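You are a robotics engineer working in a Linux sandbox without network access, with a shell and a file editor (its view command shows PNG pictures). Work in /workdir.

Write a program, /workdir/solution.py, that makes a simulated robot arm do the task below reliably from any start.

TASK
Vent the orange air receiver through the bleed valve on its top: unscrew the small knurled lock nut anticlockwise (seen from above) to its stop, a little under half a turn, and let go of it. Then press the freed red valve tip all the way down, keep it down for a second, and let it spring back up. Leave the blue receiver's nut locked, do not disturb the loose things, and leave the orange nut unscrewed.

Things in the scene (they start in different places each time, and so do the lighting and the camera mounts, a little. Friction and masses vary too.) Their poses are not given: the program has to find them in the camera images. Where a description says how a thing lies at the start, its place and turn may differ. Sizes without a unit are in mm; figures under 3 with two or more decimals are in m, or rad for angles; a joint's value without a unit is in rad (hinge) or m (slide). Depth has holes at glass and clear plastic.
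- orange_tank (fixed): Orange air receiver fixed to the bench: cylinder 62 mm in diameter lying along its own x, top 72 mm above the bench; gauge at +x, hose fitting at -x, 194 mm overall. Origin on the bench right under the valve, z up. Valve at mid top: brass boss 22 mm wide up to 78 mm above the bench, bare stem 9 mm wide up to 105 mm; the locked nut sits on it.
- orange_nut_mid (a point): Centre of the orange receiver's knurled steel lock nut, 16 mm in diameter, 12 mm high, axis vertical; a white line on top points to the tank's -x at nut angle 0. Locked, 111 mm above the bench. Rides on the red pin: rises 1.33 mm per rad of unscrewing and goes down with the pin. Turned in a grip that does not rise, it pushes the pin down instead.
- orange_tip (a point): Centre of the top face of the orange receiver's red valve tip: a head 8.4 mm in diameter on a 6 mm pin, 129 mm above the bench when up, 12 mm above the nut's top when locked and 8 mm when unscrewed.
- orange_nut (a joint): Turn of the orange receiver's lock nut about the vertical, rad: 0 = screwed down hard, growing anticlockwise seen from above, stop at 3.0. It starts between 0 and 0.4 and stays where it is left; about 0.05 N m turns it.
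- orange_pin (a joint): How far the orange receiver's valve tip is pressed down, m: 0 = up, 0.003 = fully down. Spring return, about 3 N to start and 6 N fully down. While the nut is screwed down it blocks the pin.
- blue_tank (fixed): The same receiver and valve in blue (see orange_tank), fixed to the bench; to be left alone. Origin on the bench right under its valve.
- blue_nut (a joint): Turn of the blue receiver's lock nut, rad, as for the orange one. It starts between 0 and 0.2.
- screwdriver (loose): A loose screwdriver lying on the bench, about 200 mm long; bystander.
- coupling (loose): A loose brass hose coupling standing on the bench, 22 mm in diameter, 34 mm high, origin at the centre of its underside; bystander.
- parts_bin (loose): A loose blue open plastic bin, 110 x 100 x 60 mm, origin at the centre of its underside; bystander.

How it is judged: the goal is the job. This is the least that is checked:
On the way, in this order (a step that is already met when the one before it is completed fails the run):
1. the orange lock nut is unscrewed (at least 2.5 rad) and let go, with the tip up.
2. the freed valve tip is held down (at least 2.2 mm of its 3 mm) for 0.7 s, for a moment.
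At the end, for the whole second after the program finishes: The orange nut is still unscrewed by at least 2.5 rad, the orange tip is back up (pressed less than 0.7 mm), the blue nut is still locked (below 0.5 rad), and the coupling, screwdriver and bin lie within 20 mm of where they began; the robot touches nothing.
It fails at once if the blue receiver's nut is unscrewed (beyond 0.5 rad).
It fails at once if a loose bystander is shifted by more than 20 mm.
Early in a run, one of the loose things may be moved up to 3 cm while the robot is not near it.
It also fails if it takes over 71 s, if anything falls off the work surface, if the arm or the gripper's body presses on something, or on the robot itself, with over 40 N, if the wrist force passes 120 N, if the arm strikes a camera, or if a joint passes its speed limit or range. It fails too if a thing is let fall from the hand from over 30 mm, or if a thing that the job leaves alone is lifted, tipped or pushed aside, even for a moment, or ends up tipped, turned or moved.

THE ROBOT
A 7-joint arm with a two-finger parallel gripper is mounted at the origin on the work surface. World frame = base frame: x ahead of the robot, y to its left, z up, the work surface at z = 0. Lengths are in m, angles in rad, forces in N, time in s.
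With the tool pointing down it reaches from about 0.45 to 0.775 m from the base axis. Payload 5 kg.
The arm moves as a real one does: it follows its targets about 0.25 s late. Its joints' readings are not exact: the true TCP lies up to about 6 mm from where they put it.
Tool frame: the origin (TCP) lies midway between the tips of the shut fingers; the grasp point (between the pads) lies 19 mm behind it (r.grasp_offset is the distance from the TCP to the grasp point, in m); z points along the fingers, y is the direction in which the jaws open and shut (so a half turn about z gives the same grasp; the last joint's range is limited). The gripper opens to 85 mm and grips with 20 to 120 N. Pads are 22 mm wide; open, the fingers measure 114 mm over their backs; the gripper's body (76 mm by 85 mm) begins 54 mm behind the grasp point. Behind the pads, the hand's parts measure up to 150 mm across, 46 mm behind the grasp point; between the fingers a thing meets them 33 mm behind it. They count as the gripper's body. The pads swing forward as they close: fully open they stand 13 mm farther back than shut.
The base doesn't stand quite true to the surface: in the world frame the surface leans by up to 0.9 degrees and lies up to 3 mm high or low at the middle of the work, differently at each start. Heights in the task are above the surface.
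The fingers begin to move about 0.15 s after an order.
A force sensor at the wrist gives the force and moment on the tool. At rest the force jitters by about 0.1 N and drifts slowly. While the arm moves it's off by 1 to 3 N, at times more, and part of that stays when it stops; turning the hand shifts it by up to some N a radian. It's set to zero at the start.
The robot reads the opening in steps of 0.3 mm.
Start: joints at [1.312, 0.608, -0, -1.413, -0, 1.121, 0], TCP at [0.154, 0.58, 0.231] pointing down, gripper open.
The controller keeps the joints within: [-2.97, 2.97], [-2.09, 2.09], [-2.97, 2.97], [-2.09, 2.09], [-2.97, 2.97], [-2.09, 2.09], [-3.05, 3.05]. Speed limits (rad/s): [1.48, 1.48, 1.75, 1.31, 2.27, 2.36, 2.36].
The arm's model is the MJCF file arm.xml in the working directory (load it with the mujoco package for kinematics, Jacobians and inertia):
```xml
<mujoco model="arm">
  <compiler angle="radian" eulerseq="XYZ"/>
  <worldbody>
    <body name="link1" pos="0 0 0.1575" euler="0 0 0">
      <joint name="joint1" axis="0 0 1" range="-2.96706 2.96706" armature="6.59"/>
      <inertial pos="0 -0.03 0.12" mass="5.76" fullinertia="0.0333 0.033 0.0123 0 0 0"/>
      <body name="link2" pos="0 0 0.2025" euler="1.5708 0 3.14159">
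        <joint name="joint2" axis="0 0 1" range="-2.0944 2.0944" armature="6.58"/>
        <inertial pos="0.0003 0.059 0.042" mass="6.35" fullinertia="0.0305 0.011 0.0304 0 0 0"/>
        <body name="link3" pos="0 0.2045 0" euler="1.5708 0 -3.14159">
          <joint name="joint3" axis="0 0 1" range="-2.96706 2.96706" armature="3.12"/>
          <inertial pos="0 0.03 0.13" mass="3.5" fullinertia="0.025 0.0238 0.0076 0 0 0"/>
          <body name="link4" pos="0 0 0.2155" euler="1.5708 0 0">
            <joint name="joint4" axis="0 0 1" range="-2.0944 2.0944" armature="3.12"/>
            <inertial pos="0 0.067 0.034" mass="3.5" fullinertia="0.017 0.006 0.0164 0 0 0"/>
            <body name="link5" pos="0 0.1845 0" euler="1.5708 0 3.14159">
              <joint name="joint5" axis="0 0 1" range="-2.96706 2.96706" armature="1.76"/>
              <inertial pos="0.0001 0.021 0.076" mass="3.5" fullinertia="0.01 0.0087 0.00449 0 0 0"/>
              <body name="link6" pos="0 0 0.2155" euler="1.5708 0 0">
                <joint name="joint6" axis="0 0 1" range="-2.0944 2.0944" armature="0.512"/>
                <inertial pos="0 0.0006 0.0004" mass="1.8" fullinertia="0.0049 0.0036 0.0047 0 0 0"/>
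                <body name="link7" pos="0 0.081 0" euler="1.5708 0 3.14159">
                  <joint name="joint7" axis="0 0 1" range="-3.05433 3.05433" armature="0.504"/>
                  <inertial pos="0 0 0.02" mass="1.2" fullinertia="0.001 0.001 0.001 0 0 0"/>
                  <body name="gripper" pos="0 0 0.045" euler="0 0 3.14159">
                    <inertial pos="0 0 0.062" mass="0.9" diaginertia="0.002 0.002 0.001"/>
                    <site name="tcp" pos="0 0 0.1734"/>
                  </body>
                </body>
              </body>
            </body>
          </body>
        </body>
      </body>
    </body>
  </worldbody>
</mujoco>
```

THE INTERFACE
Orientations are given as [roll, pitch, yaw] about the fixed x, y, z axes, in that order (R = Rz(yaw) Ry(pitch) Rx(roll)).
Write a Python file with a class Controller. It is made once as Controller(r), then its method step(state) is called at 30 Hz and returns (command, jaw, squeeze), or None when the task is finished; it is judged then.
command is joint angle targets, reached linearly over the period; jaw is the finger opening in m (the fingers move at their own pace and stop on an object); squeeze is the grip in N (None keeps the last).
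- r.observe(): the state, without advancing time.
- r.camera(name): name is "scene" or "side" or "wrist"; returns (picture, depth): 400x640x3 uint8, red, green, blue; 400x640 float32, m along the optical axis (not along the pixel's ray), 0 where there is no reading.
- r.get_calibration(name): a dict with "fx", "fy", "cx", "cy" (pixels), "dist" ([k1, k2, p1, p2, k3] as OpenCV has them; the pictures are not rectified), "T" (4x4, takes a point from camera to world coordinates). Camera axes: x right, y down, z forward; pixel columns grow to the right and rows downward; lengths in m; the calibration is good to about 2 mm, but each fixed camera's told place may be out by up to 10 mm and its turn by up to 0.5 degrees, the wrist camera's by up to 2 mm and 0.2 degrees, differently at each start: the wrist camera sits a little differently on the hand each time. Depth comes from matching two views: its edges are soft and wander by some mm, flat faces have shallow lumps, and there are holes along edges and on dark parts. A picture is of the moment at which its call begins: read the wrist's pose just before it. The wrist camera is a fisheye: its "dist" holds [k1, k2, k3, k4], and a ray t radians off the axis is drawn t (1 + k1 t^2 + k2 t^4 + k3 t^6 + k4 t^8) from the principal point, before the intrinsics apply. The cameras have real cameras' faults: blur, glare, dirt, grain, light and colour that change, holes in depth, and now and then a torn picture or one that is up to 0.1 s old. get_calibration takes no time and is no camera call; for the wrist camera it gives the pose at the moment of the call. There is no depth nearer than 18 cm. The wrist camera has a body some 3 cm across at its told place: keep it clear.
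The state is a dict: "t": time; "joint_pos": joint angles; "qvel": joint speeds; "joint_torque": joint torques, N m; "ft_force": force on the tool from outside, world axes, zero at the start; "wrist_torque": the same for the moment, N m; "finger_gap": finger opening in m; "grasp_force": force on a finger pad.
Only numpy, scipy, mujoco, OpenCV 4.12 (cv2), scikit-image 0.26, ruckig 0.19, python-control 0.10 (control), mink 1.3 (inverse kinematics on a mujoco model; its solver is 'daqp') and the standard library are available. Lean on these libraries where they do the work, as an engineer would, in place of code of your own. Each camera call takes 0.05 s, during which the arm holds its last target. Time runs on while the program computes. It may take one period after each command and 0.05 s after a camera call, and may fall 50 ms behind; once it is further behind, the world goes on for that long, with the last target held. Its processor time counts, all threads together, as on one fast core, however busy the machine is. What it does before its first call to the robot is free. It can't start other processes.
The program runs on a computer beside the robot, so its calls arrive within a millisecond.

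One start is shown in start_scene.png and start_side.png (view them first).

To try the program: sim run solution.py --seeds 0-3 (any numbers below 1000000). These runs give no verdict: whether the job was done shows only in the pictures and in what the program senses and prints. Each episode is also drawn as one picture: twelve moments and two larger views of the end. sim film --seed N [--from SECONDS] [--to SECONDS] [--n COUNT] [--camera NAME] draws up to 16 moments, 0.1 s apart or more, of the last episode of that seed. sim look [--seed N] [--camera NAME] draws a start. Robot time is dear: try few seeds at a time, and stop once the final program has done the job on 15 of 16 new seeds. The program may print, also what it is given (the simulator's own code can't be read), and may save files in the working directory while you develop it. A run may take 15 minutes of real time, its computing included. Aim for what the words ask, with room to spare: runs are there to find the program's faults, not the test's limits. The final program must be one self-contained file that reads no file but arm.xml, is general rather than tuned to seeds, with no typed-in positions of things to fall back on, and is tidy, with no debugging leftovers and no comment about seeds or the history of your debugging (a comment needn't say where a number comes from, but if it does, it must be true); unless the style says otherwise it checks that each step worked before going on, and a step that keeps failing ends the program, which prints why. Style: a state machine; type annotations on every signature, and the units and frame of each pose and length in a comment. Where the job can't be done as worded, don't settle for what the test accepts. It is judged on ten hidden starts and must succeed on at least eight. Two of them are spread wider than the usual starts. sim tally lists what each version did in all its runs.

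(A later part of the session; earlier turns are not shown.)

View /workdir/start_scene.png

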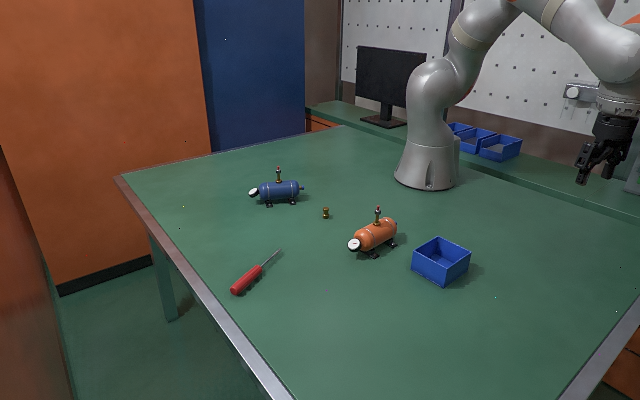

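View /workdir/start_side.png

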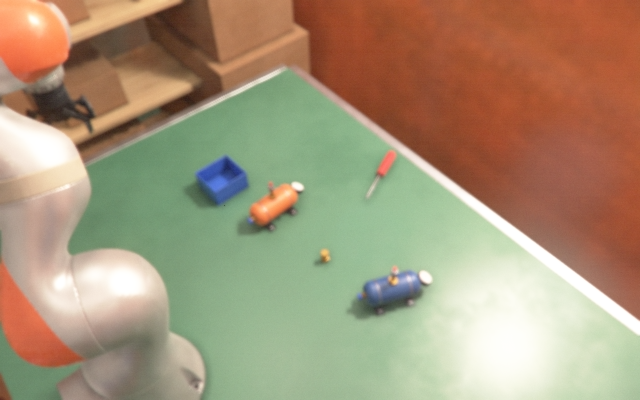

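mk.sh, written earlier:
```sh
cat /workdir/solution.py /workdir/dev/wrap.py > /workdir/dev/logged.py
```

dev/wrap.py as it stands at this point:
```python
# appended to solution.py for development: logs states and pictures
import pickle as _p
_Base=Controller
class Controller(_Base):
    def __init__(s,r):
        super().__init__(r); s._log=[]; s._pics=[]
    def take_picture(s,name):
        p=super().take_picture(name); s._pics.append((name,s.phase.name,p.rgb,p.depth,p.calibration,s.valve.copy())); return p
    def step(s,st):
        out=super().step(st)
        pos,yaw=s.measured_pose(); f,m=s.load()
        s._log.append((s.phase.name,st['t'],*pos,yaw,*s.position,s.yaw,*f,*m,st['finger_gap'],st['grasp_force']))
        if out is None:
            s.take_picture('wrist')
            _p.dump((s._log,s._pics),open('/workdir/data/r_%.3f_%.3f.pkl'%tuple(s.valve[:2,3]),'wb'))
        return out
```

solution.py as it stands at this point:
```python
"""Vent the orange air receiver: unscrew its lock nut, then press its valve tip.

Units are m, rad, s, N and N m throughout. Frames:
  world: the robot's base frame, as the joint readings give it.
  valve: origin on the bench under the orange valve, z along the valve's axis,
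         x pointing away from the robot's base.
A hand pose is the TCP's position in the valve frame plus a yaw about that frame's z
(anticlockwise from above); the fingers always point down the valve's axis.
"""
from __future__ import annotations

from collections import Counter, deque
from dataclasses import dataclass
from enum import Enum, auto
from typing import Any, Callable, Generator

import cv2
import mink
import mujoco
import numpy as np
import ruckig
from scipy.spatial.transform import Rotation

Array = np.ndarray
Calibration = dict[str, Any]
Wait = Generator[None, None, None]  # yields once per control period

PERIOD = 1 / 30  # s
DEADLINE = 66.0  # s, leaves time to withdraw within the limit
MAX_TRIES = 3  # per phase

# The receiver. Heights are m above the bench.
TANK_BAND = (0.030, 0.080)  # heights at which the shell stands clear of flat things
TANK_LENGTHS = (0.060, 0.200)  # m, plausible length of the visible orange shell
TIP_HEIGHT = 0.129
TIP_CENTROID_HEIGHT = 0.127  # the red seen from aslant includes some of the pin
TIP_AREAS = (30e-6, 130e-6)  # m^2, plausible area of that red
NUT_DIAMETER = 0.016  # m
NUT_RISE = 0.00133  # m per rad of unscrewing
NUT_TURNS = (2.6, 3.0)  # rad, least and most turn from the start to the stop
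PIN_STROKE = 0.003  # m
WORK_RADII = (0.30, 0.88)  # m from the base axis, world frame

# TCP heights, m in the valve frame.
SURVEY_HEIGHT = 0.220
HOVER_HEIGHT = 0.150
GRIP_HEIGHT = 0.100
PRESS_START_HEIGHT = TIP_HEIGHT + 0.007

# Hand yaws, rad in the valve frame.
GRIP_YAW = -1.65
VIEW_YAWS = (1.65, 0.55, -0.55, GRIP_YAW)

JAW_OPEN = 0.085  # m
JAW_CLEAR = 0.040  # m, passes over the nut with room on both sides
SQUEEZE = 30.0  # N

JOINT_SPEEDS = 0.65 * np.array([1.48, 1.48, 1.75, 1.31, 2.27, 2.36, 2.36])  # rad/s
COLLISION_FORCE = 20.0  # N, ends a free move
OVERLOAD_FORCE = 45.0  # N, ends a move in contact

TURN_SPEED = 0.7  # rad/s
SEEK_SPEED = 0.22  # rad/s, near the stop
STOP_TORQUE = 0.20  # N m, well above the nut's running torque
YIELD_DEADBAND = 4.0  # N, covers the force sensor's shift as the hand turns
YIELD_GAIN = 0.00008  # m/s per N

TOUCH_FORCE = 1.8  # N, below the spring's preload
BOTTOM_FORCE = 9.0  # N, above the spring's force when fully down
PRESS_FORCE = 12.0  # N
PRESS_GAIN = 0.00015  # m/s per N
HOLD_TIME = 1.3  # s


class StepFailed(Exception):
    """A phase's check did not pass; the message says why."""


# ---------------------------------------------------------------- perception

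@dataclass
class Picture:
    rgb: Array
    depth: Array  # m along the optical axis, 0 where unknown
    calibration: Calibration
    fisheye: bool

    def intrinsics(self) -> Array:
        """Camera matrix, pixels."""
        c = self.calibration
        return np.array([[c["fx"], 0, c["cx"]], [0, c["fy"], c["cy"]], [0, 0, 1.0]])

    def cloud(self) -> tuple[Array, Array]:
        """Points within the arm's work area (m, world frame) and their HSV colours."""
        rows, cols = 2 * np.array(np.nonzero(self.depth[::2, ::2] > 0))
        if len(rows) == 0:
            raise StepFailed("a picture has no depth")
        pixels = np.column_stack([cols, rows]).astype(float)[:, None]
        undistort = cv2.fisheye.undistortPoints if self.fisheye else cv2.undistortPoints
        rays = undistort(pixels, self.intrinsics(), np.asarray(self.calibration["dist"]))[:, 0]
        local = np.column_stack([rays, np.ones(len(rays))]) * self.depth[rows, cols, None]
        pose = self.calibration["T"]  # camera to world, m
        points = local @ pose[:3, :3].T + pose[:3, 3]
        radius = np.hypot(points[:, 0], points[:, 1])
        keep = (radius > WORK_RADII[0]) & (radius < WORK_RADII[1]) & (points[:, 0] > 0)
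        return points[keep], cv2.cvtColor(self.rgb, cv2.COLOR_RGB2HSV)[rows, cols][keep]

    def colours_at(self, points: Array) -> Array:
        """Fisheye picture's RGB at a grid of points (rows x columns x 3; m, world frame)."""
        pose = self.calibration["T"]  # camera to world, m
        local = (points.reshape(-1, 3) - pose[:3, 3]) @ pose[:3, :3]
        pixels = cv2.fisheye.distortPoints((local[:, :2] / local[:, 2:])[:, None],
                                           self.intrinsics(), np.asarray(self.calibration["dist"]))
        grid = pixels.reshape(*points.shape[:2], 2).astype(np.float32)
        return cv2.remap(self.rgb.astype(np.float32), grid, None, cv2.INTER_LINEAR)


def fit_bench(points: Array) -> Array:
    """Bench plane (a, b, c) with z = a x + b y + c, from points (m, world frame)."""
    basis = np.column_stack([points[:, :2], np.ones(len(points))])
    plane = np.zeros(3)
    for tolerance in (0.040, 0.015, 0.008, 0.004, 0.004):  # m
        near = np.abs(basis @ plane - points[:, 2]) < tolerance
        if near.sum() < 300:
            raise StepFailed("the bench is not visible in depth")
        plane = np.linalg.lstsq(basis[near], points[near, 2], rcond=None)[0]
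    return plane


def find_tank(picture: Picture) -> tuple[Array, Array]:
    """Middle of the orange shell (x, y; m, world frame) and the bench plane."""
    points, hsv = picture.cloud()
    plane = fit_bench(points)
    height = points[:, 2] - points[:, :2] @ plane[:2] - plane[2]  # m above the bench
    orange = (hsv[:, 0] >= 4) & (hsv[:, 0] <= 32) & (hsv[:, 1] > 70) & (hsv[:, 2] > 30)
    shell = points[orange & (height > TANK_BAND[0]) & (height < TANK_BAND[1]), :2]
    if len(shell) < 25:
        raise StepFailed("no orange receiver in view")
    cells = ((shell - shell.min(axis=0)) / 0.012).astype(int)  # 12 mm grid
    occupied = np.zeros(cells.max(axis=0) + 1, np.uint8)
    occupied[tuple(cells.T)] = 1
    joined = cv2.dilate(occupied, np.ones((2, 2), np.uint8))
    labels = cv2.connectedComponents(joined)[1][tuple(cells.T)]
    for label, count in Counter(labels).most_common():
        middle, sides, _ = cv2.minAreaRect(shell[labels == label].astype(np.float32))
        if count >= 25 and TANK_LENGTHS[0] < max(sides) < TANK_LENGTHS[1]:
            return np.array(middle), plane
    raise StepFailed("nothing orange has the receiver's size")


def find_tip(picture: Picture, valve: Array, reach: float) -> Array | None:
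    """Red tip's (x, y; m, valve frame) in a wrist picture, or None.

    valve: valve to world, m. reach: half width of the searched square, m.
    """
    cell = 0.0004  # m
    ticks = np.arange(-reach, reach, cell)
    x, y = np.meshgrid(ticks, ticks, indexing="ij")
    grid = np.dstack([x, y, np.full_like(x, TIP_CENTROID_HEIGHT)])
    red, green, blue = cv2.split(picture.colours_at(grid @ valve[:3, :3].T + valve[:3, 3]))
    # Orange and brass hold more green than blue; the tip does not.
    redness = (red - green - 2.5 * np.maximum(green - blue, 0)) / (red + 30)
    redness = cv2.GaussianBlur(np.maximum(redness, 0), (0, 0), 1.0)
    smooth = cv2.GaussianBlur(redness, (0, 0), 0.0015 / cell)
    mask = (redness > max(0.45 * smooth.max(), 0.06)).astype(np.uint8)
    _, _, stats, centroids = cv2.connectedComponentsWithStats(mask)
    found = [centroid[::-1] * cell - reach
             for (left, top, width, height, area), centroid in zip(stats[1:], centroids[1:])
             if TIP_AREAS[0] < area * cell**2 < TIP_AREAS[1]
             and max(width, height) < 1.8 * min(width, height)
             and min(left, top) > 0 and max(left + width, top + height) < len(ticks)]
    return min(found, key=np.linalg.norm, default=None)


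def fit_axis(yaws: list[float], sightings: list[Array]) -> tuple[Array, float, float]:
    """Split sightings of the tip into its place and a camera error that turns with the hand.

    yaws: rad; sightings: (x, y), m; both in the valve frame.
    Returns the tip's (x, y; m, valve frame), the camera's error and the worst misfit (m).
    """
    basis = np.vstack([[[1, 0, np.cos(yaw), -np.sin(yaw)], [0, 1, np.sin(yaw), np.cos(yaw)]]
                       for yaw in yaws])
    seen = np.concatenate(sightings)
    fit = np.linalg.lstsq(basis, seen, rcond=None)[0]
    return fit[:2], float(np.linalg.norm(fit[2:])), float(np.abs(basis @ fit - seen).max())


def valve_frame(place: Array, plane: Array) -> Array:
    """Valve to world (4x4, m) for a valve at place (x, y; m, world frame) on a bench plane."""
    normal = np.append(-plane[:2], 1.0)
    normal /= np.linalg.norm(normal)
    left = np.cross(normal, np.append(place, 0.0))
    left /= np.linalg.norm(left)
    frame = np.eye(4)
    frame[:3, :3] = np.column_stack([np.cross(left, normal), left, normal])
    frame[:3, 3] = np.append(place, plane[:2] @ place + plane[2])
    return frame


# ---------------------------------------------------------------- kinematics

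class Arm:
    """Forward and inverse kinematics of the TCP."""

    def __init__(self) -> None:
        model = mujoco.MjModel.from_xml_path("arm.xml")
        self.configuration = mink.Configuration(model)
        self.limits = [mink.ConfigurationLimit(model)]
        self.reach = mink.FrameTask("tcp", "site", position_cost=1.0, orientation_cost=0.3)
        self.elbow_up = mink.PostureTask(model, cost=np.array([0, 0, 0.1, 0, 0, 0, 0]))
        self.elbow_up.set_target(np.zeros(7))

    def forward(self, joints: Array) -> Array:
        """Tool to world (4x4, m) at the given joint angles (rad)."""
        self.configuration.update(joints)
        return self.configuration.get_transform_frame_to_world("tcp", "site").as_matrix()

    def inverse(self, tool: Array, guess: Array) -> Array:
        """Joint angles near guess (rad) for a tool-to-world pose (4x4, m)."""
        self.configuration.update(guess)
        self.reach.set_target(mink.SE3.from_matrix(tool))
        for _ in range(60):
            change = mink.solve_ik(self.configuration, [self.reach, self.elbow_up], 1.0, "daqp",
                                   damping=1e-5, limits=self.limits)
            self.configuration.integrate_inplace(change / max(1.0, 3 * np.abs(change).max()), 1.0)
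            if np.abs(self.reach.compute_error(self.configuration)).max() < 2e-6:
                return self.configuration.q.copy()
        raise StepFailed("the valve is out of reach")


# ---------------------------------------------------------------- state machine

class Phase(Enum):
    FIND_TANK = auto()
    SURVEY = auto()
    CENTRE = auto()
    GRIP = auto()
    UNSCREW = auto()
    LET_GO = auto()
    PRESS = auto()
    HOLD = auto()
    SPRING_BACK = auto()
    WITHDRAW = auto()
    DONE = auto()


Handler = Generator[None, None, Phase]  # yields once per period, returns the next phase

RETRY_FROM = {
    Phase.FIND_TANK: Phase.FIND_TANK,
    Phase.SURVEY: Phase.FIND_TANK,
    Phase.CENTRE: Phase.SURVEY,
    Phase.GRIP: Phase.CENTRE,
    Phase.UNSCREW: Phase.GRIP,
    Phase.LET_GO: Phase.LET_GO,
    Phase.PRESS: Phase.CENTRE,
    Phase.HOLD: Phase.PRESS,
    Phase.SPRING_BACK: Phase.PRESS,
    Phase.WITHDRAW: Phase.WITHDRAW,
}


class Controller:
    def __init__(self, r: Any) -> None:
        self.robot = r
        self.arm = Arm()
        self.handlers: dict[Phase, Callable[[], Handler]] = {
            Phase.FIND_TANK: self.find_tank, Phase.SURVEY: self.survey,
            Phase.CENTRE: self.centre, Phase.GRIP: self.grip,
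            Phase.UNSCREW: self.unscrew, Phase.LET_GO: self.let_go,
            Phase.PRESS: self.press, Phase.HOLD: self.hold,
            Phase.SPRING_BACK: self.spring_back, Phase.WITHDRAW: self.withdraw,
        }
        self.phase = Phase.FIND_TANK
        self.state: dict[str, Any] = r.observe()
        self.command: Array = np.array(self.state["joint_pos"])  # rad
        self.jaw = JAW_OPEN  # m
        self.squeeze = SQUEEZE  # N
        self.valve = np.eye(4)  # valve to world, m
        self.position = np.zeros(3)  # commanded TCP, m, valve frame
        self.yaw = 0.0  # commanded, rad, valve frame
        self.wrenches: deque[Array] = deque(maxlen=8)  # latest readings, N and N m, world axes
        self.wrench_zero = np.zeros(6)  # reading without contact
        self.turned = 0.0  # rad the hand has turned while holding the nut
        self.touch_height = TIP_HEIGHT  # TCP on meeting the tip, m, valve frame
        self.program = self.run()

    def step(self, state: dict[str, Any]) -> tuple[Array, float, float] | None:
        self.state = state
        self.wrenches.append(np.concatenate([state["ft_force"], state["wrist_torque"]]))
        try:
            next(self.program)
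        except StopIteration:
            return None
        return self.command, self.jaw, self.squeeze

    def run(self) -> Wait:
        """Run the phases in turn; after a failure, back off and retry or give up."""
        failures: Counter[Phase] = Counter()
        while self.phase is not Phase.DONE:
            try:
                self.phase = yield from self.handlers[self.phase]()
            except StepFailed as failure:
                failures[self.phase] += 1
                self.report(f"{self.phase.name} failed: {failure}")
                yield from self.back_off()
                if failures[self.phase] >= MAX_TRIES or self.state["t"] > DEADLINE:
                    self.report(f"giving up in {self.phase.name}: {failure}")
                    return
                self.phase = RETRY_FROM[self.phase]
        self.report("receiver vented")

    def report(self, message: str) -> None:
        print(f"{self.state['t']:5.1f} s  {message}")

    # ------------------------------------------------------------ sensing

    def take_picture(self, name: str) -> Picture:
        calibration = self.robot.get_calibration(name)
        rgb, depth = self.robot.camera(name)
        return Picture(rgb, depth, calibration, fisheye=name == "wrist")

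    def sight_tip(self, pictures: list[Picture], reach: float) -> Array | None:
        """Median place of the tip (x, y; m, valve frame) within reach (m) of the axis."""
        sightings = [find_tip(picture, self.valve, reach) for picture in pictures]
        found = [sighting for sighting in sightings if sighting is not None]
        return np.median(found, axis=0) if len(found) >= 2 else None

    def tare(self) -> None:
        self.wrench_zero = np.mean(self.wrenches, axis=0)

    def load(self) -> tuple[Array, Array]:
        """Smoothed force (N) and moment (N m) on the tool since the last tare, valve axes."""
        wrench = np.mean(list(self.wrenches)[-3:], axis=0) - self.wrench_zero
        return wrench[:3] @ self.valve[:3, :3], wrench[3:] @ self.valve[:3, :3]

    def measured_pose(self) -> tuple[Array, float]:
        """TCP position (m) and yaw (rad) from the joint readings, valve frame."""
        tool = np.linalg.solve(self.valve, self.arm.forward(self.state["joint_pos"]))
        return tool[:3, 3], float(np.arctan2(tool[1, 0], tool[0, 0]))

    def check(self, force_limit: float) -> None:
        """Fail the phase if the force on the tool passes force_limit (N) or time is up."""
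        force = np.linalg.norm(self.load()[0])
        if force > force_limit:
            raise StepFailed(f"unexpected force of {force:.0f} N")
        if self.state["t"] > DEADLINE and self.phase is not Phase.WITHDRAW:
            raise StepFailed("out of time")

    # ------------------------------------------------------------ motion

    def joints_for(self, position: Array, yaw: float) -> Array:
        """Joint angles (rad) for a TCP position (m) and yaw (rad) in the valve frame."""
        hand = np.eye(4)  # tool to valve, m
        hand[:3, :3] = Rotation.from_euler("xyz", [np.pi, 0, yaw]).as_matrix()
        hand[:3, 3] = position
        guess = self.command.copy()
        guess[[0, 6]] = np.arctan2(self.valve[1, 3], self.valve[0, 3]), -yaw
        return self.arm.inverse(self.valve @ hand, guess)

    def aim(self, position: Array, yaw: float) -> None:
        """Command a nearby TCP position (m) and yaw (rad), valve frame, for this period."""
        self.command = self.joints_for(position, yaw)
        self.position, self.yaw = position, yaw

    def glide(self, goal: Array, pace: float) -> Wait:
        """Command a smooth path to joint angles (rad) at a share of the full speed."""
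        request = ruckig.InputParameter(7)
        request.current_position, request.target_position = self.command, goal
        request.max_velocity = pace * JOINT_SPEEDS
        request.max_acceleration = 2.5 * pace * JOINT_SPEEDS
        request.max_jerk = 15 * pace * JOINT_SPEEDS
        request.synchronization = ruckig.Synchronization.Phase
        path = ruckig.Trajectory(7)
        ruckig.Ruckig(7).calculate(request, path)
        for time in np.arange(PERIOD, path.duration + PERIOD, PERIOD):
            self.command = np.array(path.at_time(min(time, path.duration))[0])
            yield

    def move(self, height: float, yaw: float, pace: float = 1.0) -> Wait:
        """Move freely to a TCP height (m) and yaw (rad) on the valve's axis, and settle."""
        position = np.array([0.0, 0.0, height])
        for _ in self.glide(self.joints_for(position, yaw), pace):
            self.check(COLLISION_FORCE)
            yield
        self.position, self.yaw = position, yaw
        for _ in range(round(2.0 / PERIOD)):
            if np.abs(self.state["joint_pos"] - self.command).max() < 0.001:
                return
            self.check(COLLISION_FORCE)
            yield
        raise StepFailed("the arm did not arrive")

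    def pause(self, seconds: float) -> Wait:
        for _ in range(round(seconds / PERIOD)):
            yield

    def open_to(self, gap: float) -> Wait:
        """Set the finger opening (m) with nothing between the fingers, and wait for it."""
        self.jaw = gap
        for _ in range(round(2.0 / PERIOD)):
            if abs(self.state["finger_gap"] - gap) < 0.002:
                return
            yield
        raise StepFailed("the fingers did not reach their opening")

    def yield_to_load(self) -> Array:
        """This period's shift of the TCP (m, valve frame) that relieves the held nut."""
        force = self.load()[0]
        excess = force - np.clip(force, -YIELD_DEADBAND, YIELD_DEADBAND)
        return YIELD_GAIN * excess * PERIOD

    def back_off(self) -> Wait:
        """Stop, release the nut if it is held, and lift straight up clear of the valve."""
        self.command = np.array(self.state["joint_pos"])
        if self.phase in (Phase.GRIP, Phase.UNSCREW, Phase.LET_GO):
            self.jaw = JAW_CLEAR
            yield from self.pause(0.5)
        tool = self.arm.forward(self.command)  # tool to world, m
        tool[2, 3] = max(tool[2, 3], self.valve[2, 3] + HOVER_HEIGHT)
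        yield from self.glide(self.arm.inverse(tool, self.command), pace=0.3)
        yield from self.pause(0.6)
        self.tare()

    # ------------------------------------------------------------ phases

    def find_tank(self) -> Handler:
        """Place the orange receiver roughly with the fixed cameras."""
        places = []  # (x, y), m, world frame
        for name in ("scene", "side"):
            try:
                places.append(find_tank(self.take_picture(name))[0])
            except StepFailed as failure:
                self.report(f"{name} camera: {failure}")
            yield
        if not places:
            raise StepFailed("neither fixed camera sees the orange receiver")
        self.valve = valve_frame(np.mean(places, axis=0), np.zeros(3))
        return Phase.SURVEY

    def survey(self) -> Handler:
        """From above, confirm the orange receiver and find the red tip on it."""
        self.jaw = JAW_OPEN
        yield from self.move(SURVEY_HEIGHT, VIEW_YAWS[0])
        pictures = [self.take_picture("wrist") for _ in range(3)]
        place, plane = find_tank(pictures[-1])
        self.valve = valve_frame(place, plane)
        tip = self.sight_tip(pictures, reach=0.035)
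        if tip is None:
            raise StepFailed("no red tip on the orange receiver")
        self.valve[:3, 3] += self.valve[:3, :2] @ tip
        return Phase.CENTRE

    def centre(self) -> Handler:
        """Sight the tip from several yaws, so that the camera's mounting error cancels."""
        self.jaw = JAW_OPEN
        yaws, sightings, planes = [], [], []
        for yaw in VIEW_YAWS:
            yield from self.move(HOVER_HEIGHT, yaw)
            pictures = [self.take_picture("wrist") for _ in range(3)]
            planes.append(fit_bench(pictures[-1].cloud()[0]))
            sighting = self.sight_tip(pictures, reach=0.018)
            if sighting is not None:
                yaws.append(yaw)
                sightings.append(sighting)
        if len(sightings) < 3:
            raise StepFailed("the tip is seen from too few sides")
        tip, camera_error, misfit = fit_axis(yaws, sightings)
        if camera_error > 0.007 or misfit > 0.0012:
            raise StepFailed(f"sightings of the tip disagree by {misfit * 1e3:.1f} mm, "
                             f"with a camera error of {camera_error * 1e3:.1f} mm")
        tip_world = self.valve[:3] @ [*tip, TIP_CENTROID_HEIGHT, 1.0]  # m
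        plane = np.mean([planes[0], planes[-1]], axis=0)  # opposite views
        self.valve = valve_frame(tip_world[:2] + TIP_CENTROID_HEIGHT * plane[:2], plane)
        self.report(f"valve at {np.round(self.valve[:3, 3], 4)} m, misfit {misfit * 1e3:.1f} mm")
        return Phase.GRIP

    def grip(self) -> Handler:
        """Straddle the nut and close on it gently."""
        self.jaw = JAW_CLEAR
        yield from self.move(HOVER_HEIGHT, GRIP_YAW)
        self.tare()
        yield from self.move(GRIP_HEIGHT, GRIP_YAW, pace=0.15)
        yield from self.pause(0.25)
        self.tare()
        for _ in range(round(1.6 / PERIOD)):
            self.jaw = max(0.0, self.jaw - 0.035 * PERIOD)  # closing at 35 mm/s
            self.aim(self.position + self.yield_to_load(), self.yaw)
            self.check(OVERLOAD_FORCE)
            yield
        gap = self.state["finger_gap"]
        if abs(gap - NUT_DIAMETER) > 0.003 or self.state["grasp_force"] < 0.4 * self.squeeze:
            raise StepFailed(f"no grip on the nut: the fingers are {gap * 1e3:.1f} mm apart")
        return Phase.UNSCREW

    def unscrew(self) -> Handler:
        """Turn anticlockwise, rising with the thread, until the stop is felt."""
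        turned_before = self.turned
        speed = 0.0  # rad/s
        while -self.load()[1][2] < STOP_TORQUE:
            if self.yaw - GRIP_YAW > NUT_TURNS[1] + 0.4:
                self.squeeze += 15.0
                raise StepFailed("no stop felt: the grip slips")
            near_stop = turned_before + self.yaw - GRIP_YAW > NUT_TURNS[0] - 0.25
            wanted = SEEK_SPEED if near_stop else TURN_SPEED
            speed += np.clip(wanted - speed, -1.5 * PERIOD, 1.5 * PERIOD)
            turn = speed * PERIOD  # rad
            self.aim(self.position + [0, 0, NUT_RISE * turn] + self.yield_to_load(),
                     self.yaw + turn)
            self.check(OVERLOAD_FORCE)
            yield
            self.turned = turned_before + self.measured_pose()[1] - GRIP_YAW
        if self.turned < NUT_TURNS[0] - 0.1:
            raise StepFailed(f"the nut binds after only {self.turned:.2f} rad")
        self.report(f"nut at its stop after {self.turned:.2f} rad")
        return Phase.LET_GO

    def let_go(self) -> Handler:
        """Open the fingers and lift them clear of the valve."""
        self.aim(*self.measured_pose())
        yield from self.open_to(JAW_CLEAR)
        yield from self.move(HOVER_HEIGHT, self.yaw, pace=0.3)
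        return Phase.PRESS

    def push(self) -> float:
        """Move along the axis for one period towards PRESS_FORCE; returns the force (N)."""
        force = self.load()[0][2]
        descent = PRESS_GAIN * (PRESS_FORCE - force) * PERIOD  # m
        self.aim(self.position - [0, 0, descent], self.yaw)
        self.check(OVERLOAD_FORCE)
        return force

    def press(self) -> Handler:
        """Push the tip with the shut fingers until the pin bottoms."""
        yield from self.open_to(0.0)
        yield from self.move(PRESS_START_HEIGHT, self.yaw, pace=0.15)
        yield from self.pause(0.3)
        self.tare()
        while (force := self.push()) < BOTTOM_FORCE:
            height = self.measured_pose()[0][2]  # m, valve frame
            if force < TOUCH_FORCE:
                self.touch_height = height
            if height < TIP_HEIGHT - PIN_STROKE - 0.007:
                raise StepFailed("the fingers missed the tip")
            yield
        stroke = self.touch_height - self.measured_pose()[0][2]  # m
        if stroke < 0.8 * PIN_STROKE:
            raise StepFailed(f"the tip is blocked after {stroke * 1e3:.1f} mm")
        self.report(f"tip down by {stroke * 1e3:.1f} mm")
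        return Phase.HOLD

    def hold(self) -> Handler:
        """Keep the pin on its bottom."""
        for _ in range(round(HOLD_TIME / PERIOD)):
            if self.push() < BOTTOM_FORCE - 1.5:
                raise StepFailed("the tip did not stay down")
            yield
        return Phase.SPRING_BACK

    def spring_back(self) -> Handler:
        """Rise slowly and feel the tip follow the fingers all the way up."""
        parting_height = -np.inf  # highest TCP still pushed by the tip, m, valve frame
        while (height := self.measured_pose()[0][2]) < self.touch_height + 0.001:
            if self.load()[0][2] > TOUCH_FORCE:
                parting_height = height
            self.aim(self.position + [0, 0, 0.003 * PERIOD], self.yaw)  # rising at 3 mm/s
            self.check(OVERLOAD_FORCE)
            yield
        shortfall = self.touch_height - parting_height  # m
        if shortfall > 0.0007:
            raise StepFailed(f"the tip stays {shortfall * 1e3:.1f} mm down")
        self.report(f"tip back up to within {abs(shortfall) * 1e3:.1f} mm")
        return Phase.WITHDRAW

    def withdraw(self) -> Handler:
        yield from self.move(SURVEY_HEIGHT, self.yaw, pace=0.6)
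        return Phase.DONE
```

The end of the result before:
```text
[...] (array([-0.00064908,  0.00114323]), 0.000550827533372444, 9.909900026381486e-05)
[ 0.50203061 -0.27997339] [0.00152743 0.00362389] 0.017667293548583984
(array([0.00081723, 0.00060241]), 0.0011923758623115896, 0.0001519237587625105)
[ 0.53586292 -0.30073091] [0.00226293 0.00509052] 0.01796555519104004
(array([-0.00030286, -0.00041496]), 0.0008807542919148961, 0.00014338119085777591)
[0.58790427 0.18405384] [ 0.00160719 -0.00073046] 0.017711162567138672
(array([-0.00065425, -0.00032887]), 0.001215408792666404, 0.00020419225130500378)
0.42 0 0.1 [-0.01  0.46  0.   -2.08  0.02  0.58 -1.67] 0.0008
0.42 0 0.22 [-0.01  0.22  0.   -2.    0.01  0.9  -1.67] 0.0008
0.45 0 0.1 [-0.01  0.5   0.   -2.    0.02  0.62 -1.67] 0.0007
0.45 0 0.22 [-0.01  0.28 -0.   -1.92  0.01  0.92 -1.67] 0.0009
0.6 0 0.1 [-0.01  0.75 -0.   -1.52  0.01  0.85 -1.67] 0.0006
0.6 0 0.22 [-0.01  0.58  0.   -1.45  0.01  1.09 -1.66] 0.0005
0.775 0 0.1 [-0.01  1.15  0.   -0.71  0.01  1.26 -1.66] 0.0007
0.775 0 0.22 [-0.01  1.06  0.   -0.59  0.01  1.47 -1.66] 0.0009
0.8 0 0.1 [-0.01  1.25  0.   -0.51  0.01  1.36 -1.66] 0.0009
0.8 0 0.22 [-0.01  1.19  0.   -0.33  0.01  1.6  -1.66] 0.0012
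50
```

```bash
cd /workdir; sh dev/mk.sh; sim run dev/logged.py --seeds 0; cat > dev/plot.py <<'E'
import pickle,glob,sys,os,numpy as np,matplotlib;matplotlib.use('Agg');import matplotlib.pyplot as plt
fs=sorted(glob.glob('data/r_*'),key=os.path.getmtime)[-int(sys.argv[1]):]
fig,ax=plt.subplots(5,len(fs),figsize=(max(14,6*len(fs)),13),squeeze=False)
for j,f in enumerate(fs):
    L,P=pickle.load(open(f,'rb'));ph=np.array([l[0] for l in L]);A=np.array([l[1:] for l in L]);i=np.argmax(ph=='GRIP');A=A[i:];ph=ph[i:];t=A[:,0]
    ax[0,j].plot(t,A[:,9:12]);ax[0,j].set_title(f+' F')
    ax[1,j].plot(t,A[:,14]);ax[1,j].plot(t,A[:,4]/10);ax[1,j].set_title('Mz, yaw/10')
    ax[2,j].plot(t,A[:,1:3]*1e3);ax[2,j].set_title('xy')
    ax[3,j].plot(t,A[:,15]*1e3,t,A[:,16]);ax[3,j].set_ylim(0,50)
    k=np.isin(ph,['PRESS','HOLD','SPRING_BACK'])&(A[:,3]<.137);ax[4,j].plot(A[k,3]*1e3,A[k,11],'.-')
    for a in ax[:,j]:a.grid()
    for a in ax[:4,j]:
        for x in t[1:][ph[1:]!=ph[:-1]]:a.axvline(x,c='k',lw=.5)
plt.tight_layout();plt.savefig('pics/plot.png',dpi=80)
E
python dev/plot.py 1
```

View /workdir/pics/plot.png

```text
seed 0: ran (37.43 s, 0.19 s of it while the program computed)
  peaks (forces smoothed over 0.04 s; joint_speed as a share of its limit): {'wrist_N': 13.75, 'joint_speed': 0.64}
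  printed:
      9.7 s  valve at [0.5897 0.1834 0.0107] m, misfit 0.1 mm
     19.9 s  nut at its stop after 3.01 rad
     31.6 s  tip down by 3.1 mm
     34.6 s  tip back up to within 0.0 mm
     35.9 s  receiver vented
seed 0 drawn, picture: /workdir/pics/film_11_0.png
1 run
```

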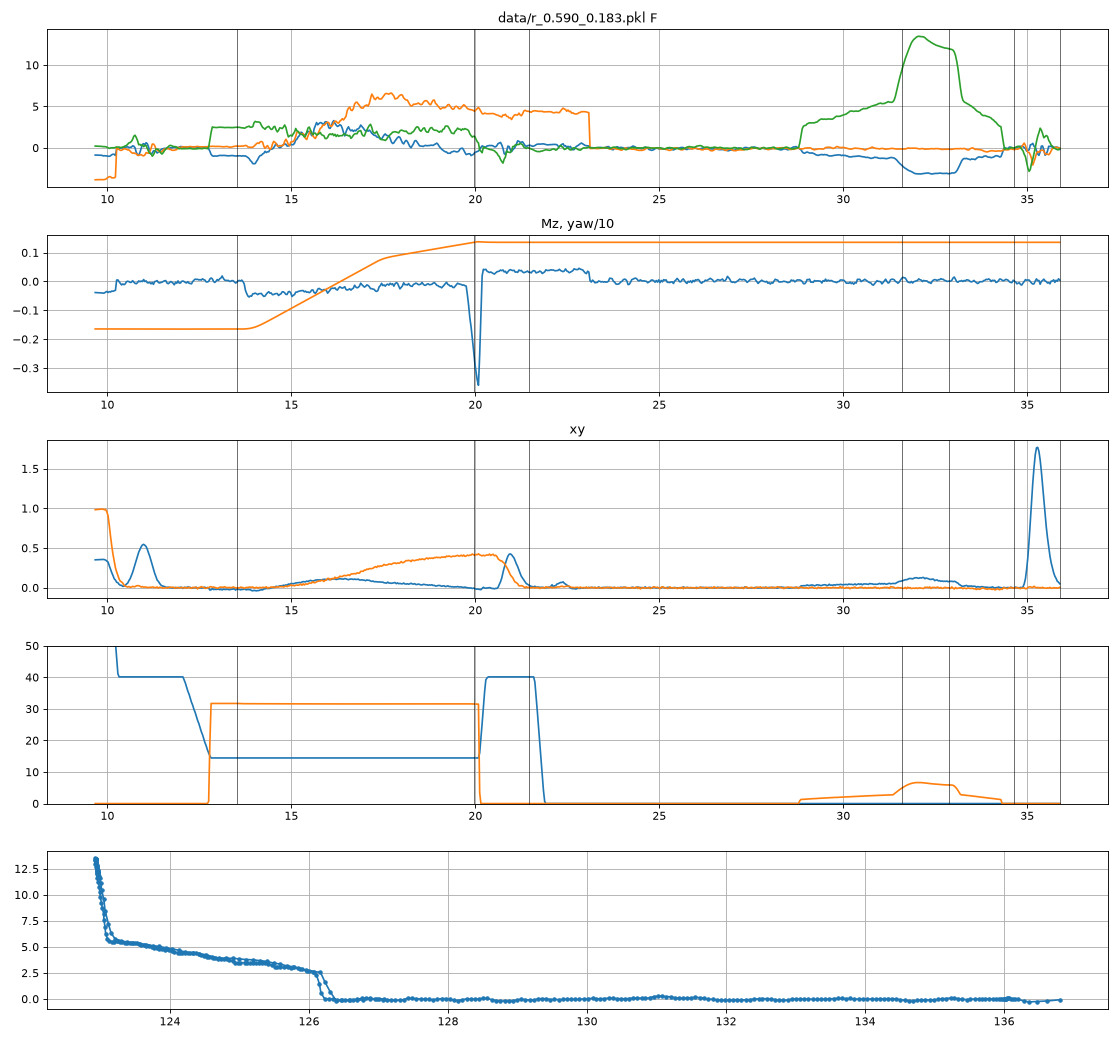

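View /workdir/pics/film_11_0.png

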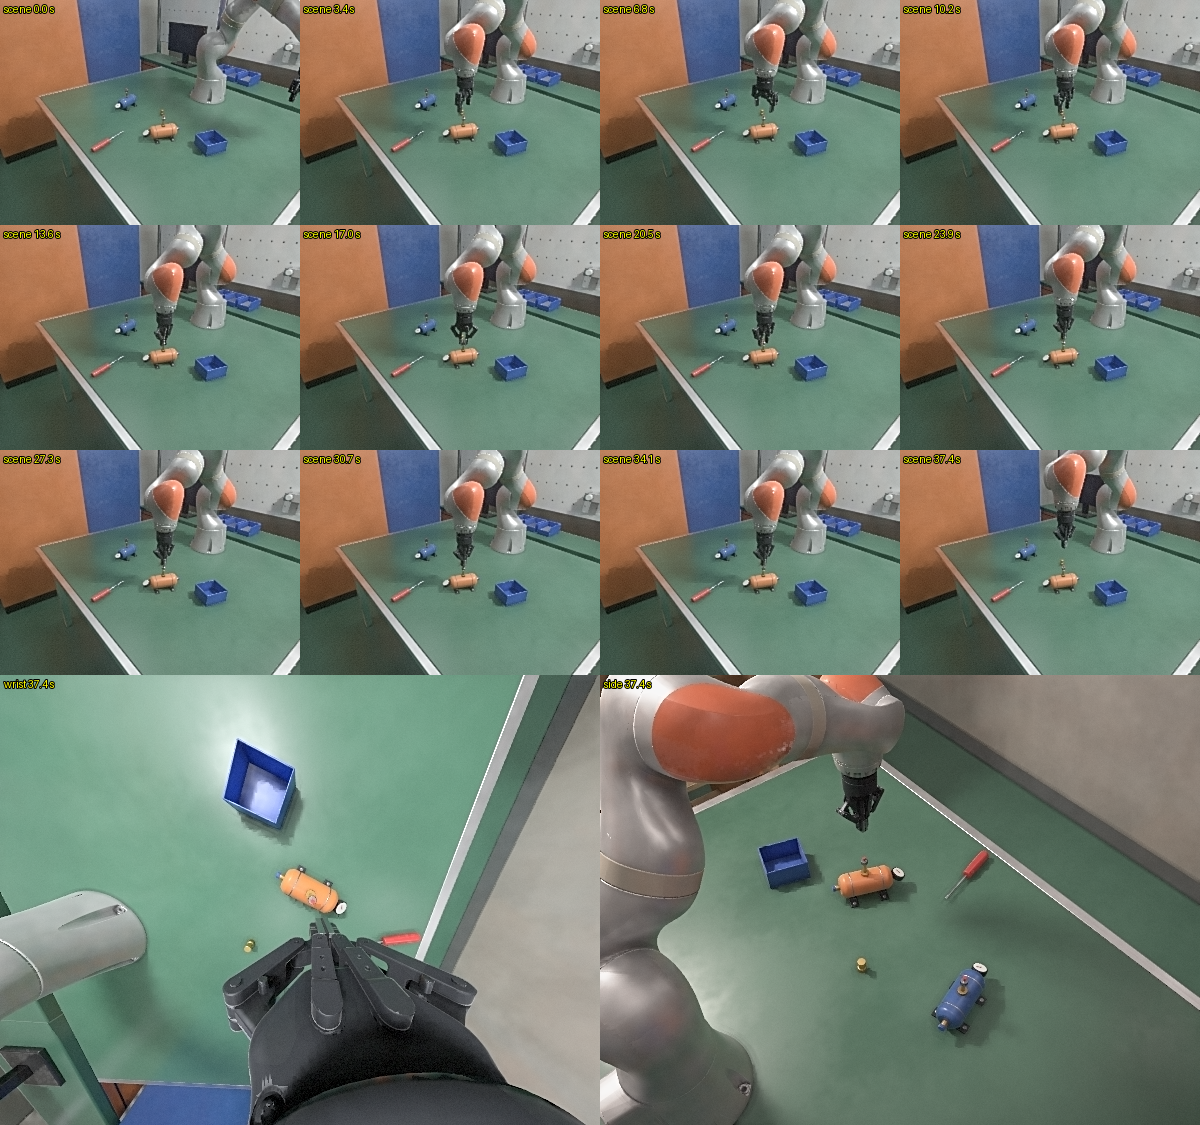

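```bash
cd /workdir; python - <<'E'
s=open('dev/wrap.py').read()
s=s.replace("    def step(s,st):","    def press(s):\n        s.take_picture('wrist')\n        return (yield from super().press())\n    def step(s,st):")
open('dev/wrap.py','w').write(s)
E
sed -i 's/^TOUCH_FORCE = 1.8/TOUCH_FORCE = 1.4/' solution.py
sh dev/mk.sh; sim run dev/logged.py --seeds 1-4; python dev/plot.py 4
cat > dev/nuts.py <<'E'
import sys,os,glob,pickle;sys.path.insert(0,'.')
from solution import *
rows=[]
for f in sorted(glob.glob('data/r_*'),key=os.path.getmtime)[-int(sys.argv[1]):]:
    L,P=pickle.load(open(f,'rb'));v=P[-1][5];row=[]
    sel=[p for p in P if p[1]=='CENTRE'][::3]+[p for p in P if p[1]=='PRESS']
    for p in sel:
        t=np.arange(-.014,.014,.000125);x,y=np.meshgrid(t,-t);g=np.dstack([x,y,0*x+(.121 if p[1]=='PRESS' else .117)])
        row.append(Picture(*p[2:5],True).colours_at(g@v[:3,:3].T+v[:3,3])[...,::-1])
    rows.append(np.hstack(row[:4]+row[-1:]))
cv2.imwrite('pics/nuts.png',np.vstack(rows))
E
python dev/nuts.py 4
```

View /workdir/pics/plot.png

View /workdir/pics/nuts.png

```text
seed 1: ran (36.65 s)
  peaks (forces smoothed over 0.04 s; joint_speed as a share of its limit): {'wrist_N': 14.07, 'joint_speed': 0.65}
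  printed:
     10.4 s  valve at [ 0.5064 -0.277   0.0052] m, misfit 0.2 mm
     20.6 s  nut at its stop after 2.94 rad
     31.0 s  tip down by 3.1 mm
     34.0 s  tip back up to within 0.1 mm
     35.3 s  receiver vented
seed 2: ran (36.18 s, 0.26 s of it while the program computed)
  peaks (forces smoothed over 0.04 s; joint_speed as a share of its limit): {'wrist_N': 14.99, 'joint_speed': 0.64}
  printed:
      9.8 s  valve at [0.4251 0.2419 0.0049] m, misfit 0.1 mm
     19.6 s  nut at its stop after 2.85 rad
     30.2 s  tip down by 3.1 mm
     33.3 s  tip back up to within 0.0 mm
     34.6 s  receiver vented
seed 3: ran (35.45 s)
  peaks (forces smoothed over 0.04 s; joint_speed as a share of its limit): {'wrist_N': 13.98, 'joint_speed': 0.65}
  printed:
     10.5 s  valve at [ 5.401e-01 -2.975e-01  5.000e-04] m, misfit 0.1 mm
     19.3 s  nut at its stop after 2.66 rad
     29.8 s  tip down by 3.1 mm
     32.9 s  tip back up to within 0.0 mm
     34.1 s  receiver vented
seed 4: ran (34.68 s)
  peaks (forces smoothed over 0.04 s; joint_speed as a share of its limit): {'wrist_N': 13.24, 'joint_speed': 0.65}
  printed:
      9.7 s  valve at [0.6973 0.1428 0.0074] m, misfit 0.1 mm
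     18.4 s  nut at its stop after 2.68 rad
     29.0 s  tip down by 3.2 mm
     32.1 s  tip back up to within 0.0 mm
     33.3 s  receiver vented
seed 1 drawn, picture: /workdir/pics/film_15_1.png
seed 2 drawn, picture: /workdir/pics/film_15_2.png
seed 3 drawn, picture: /workdir/pics/film_15_3.png
seed 4 drawn, picture: /workdir/pics/film_15_4.png
4 run
[ WARN:0@0.516] global loadsave.cpp:1063 imwrite_ Unsupported depth image for selected encoder is fallbacked to CV_8U.
```

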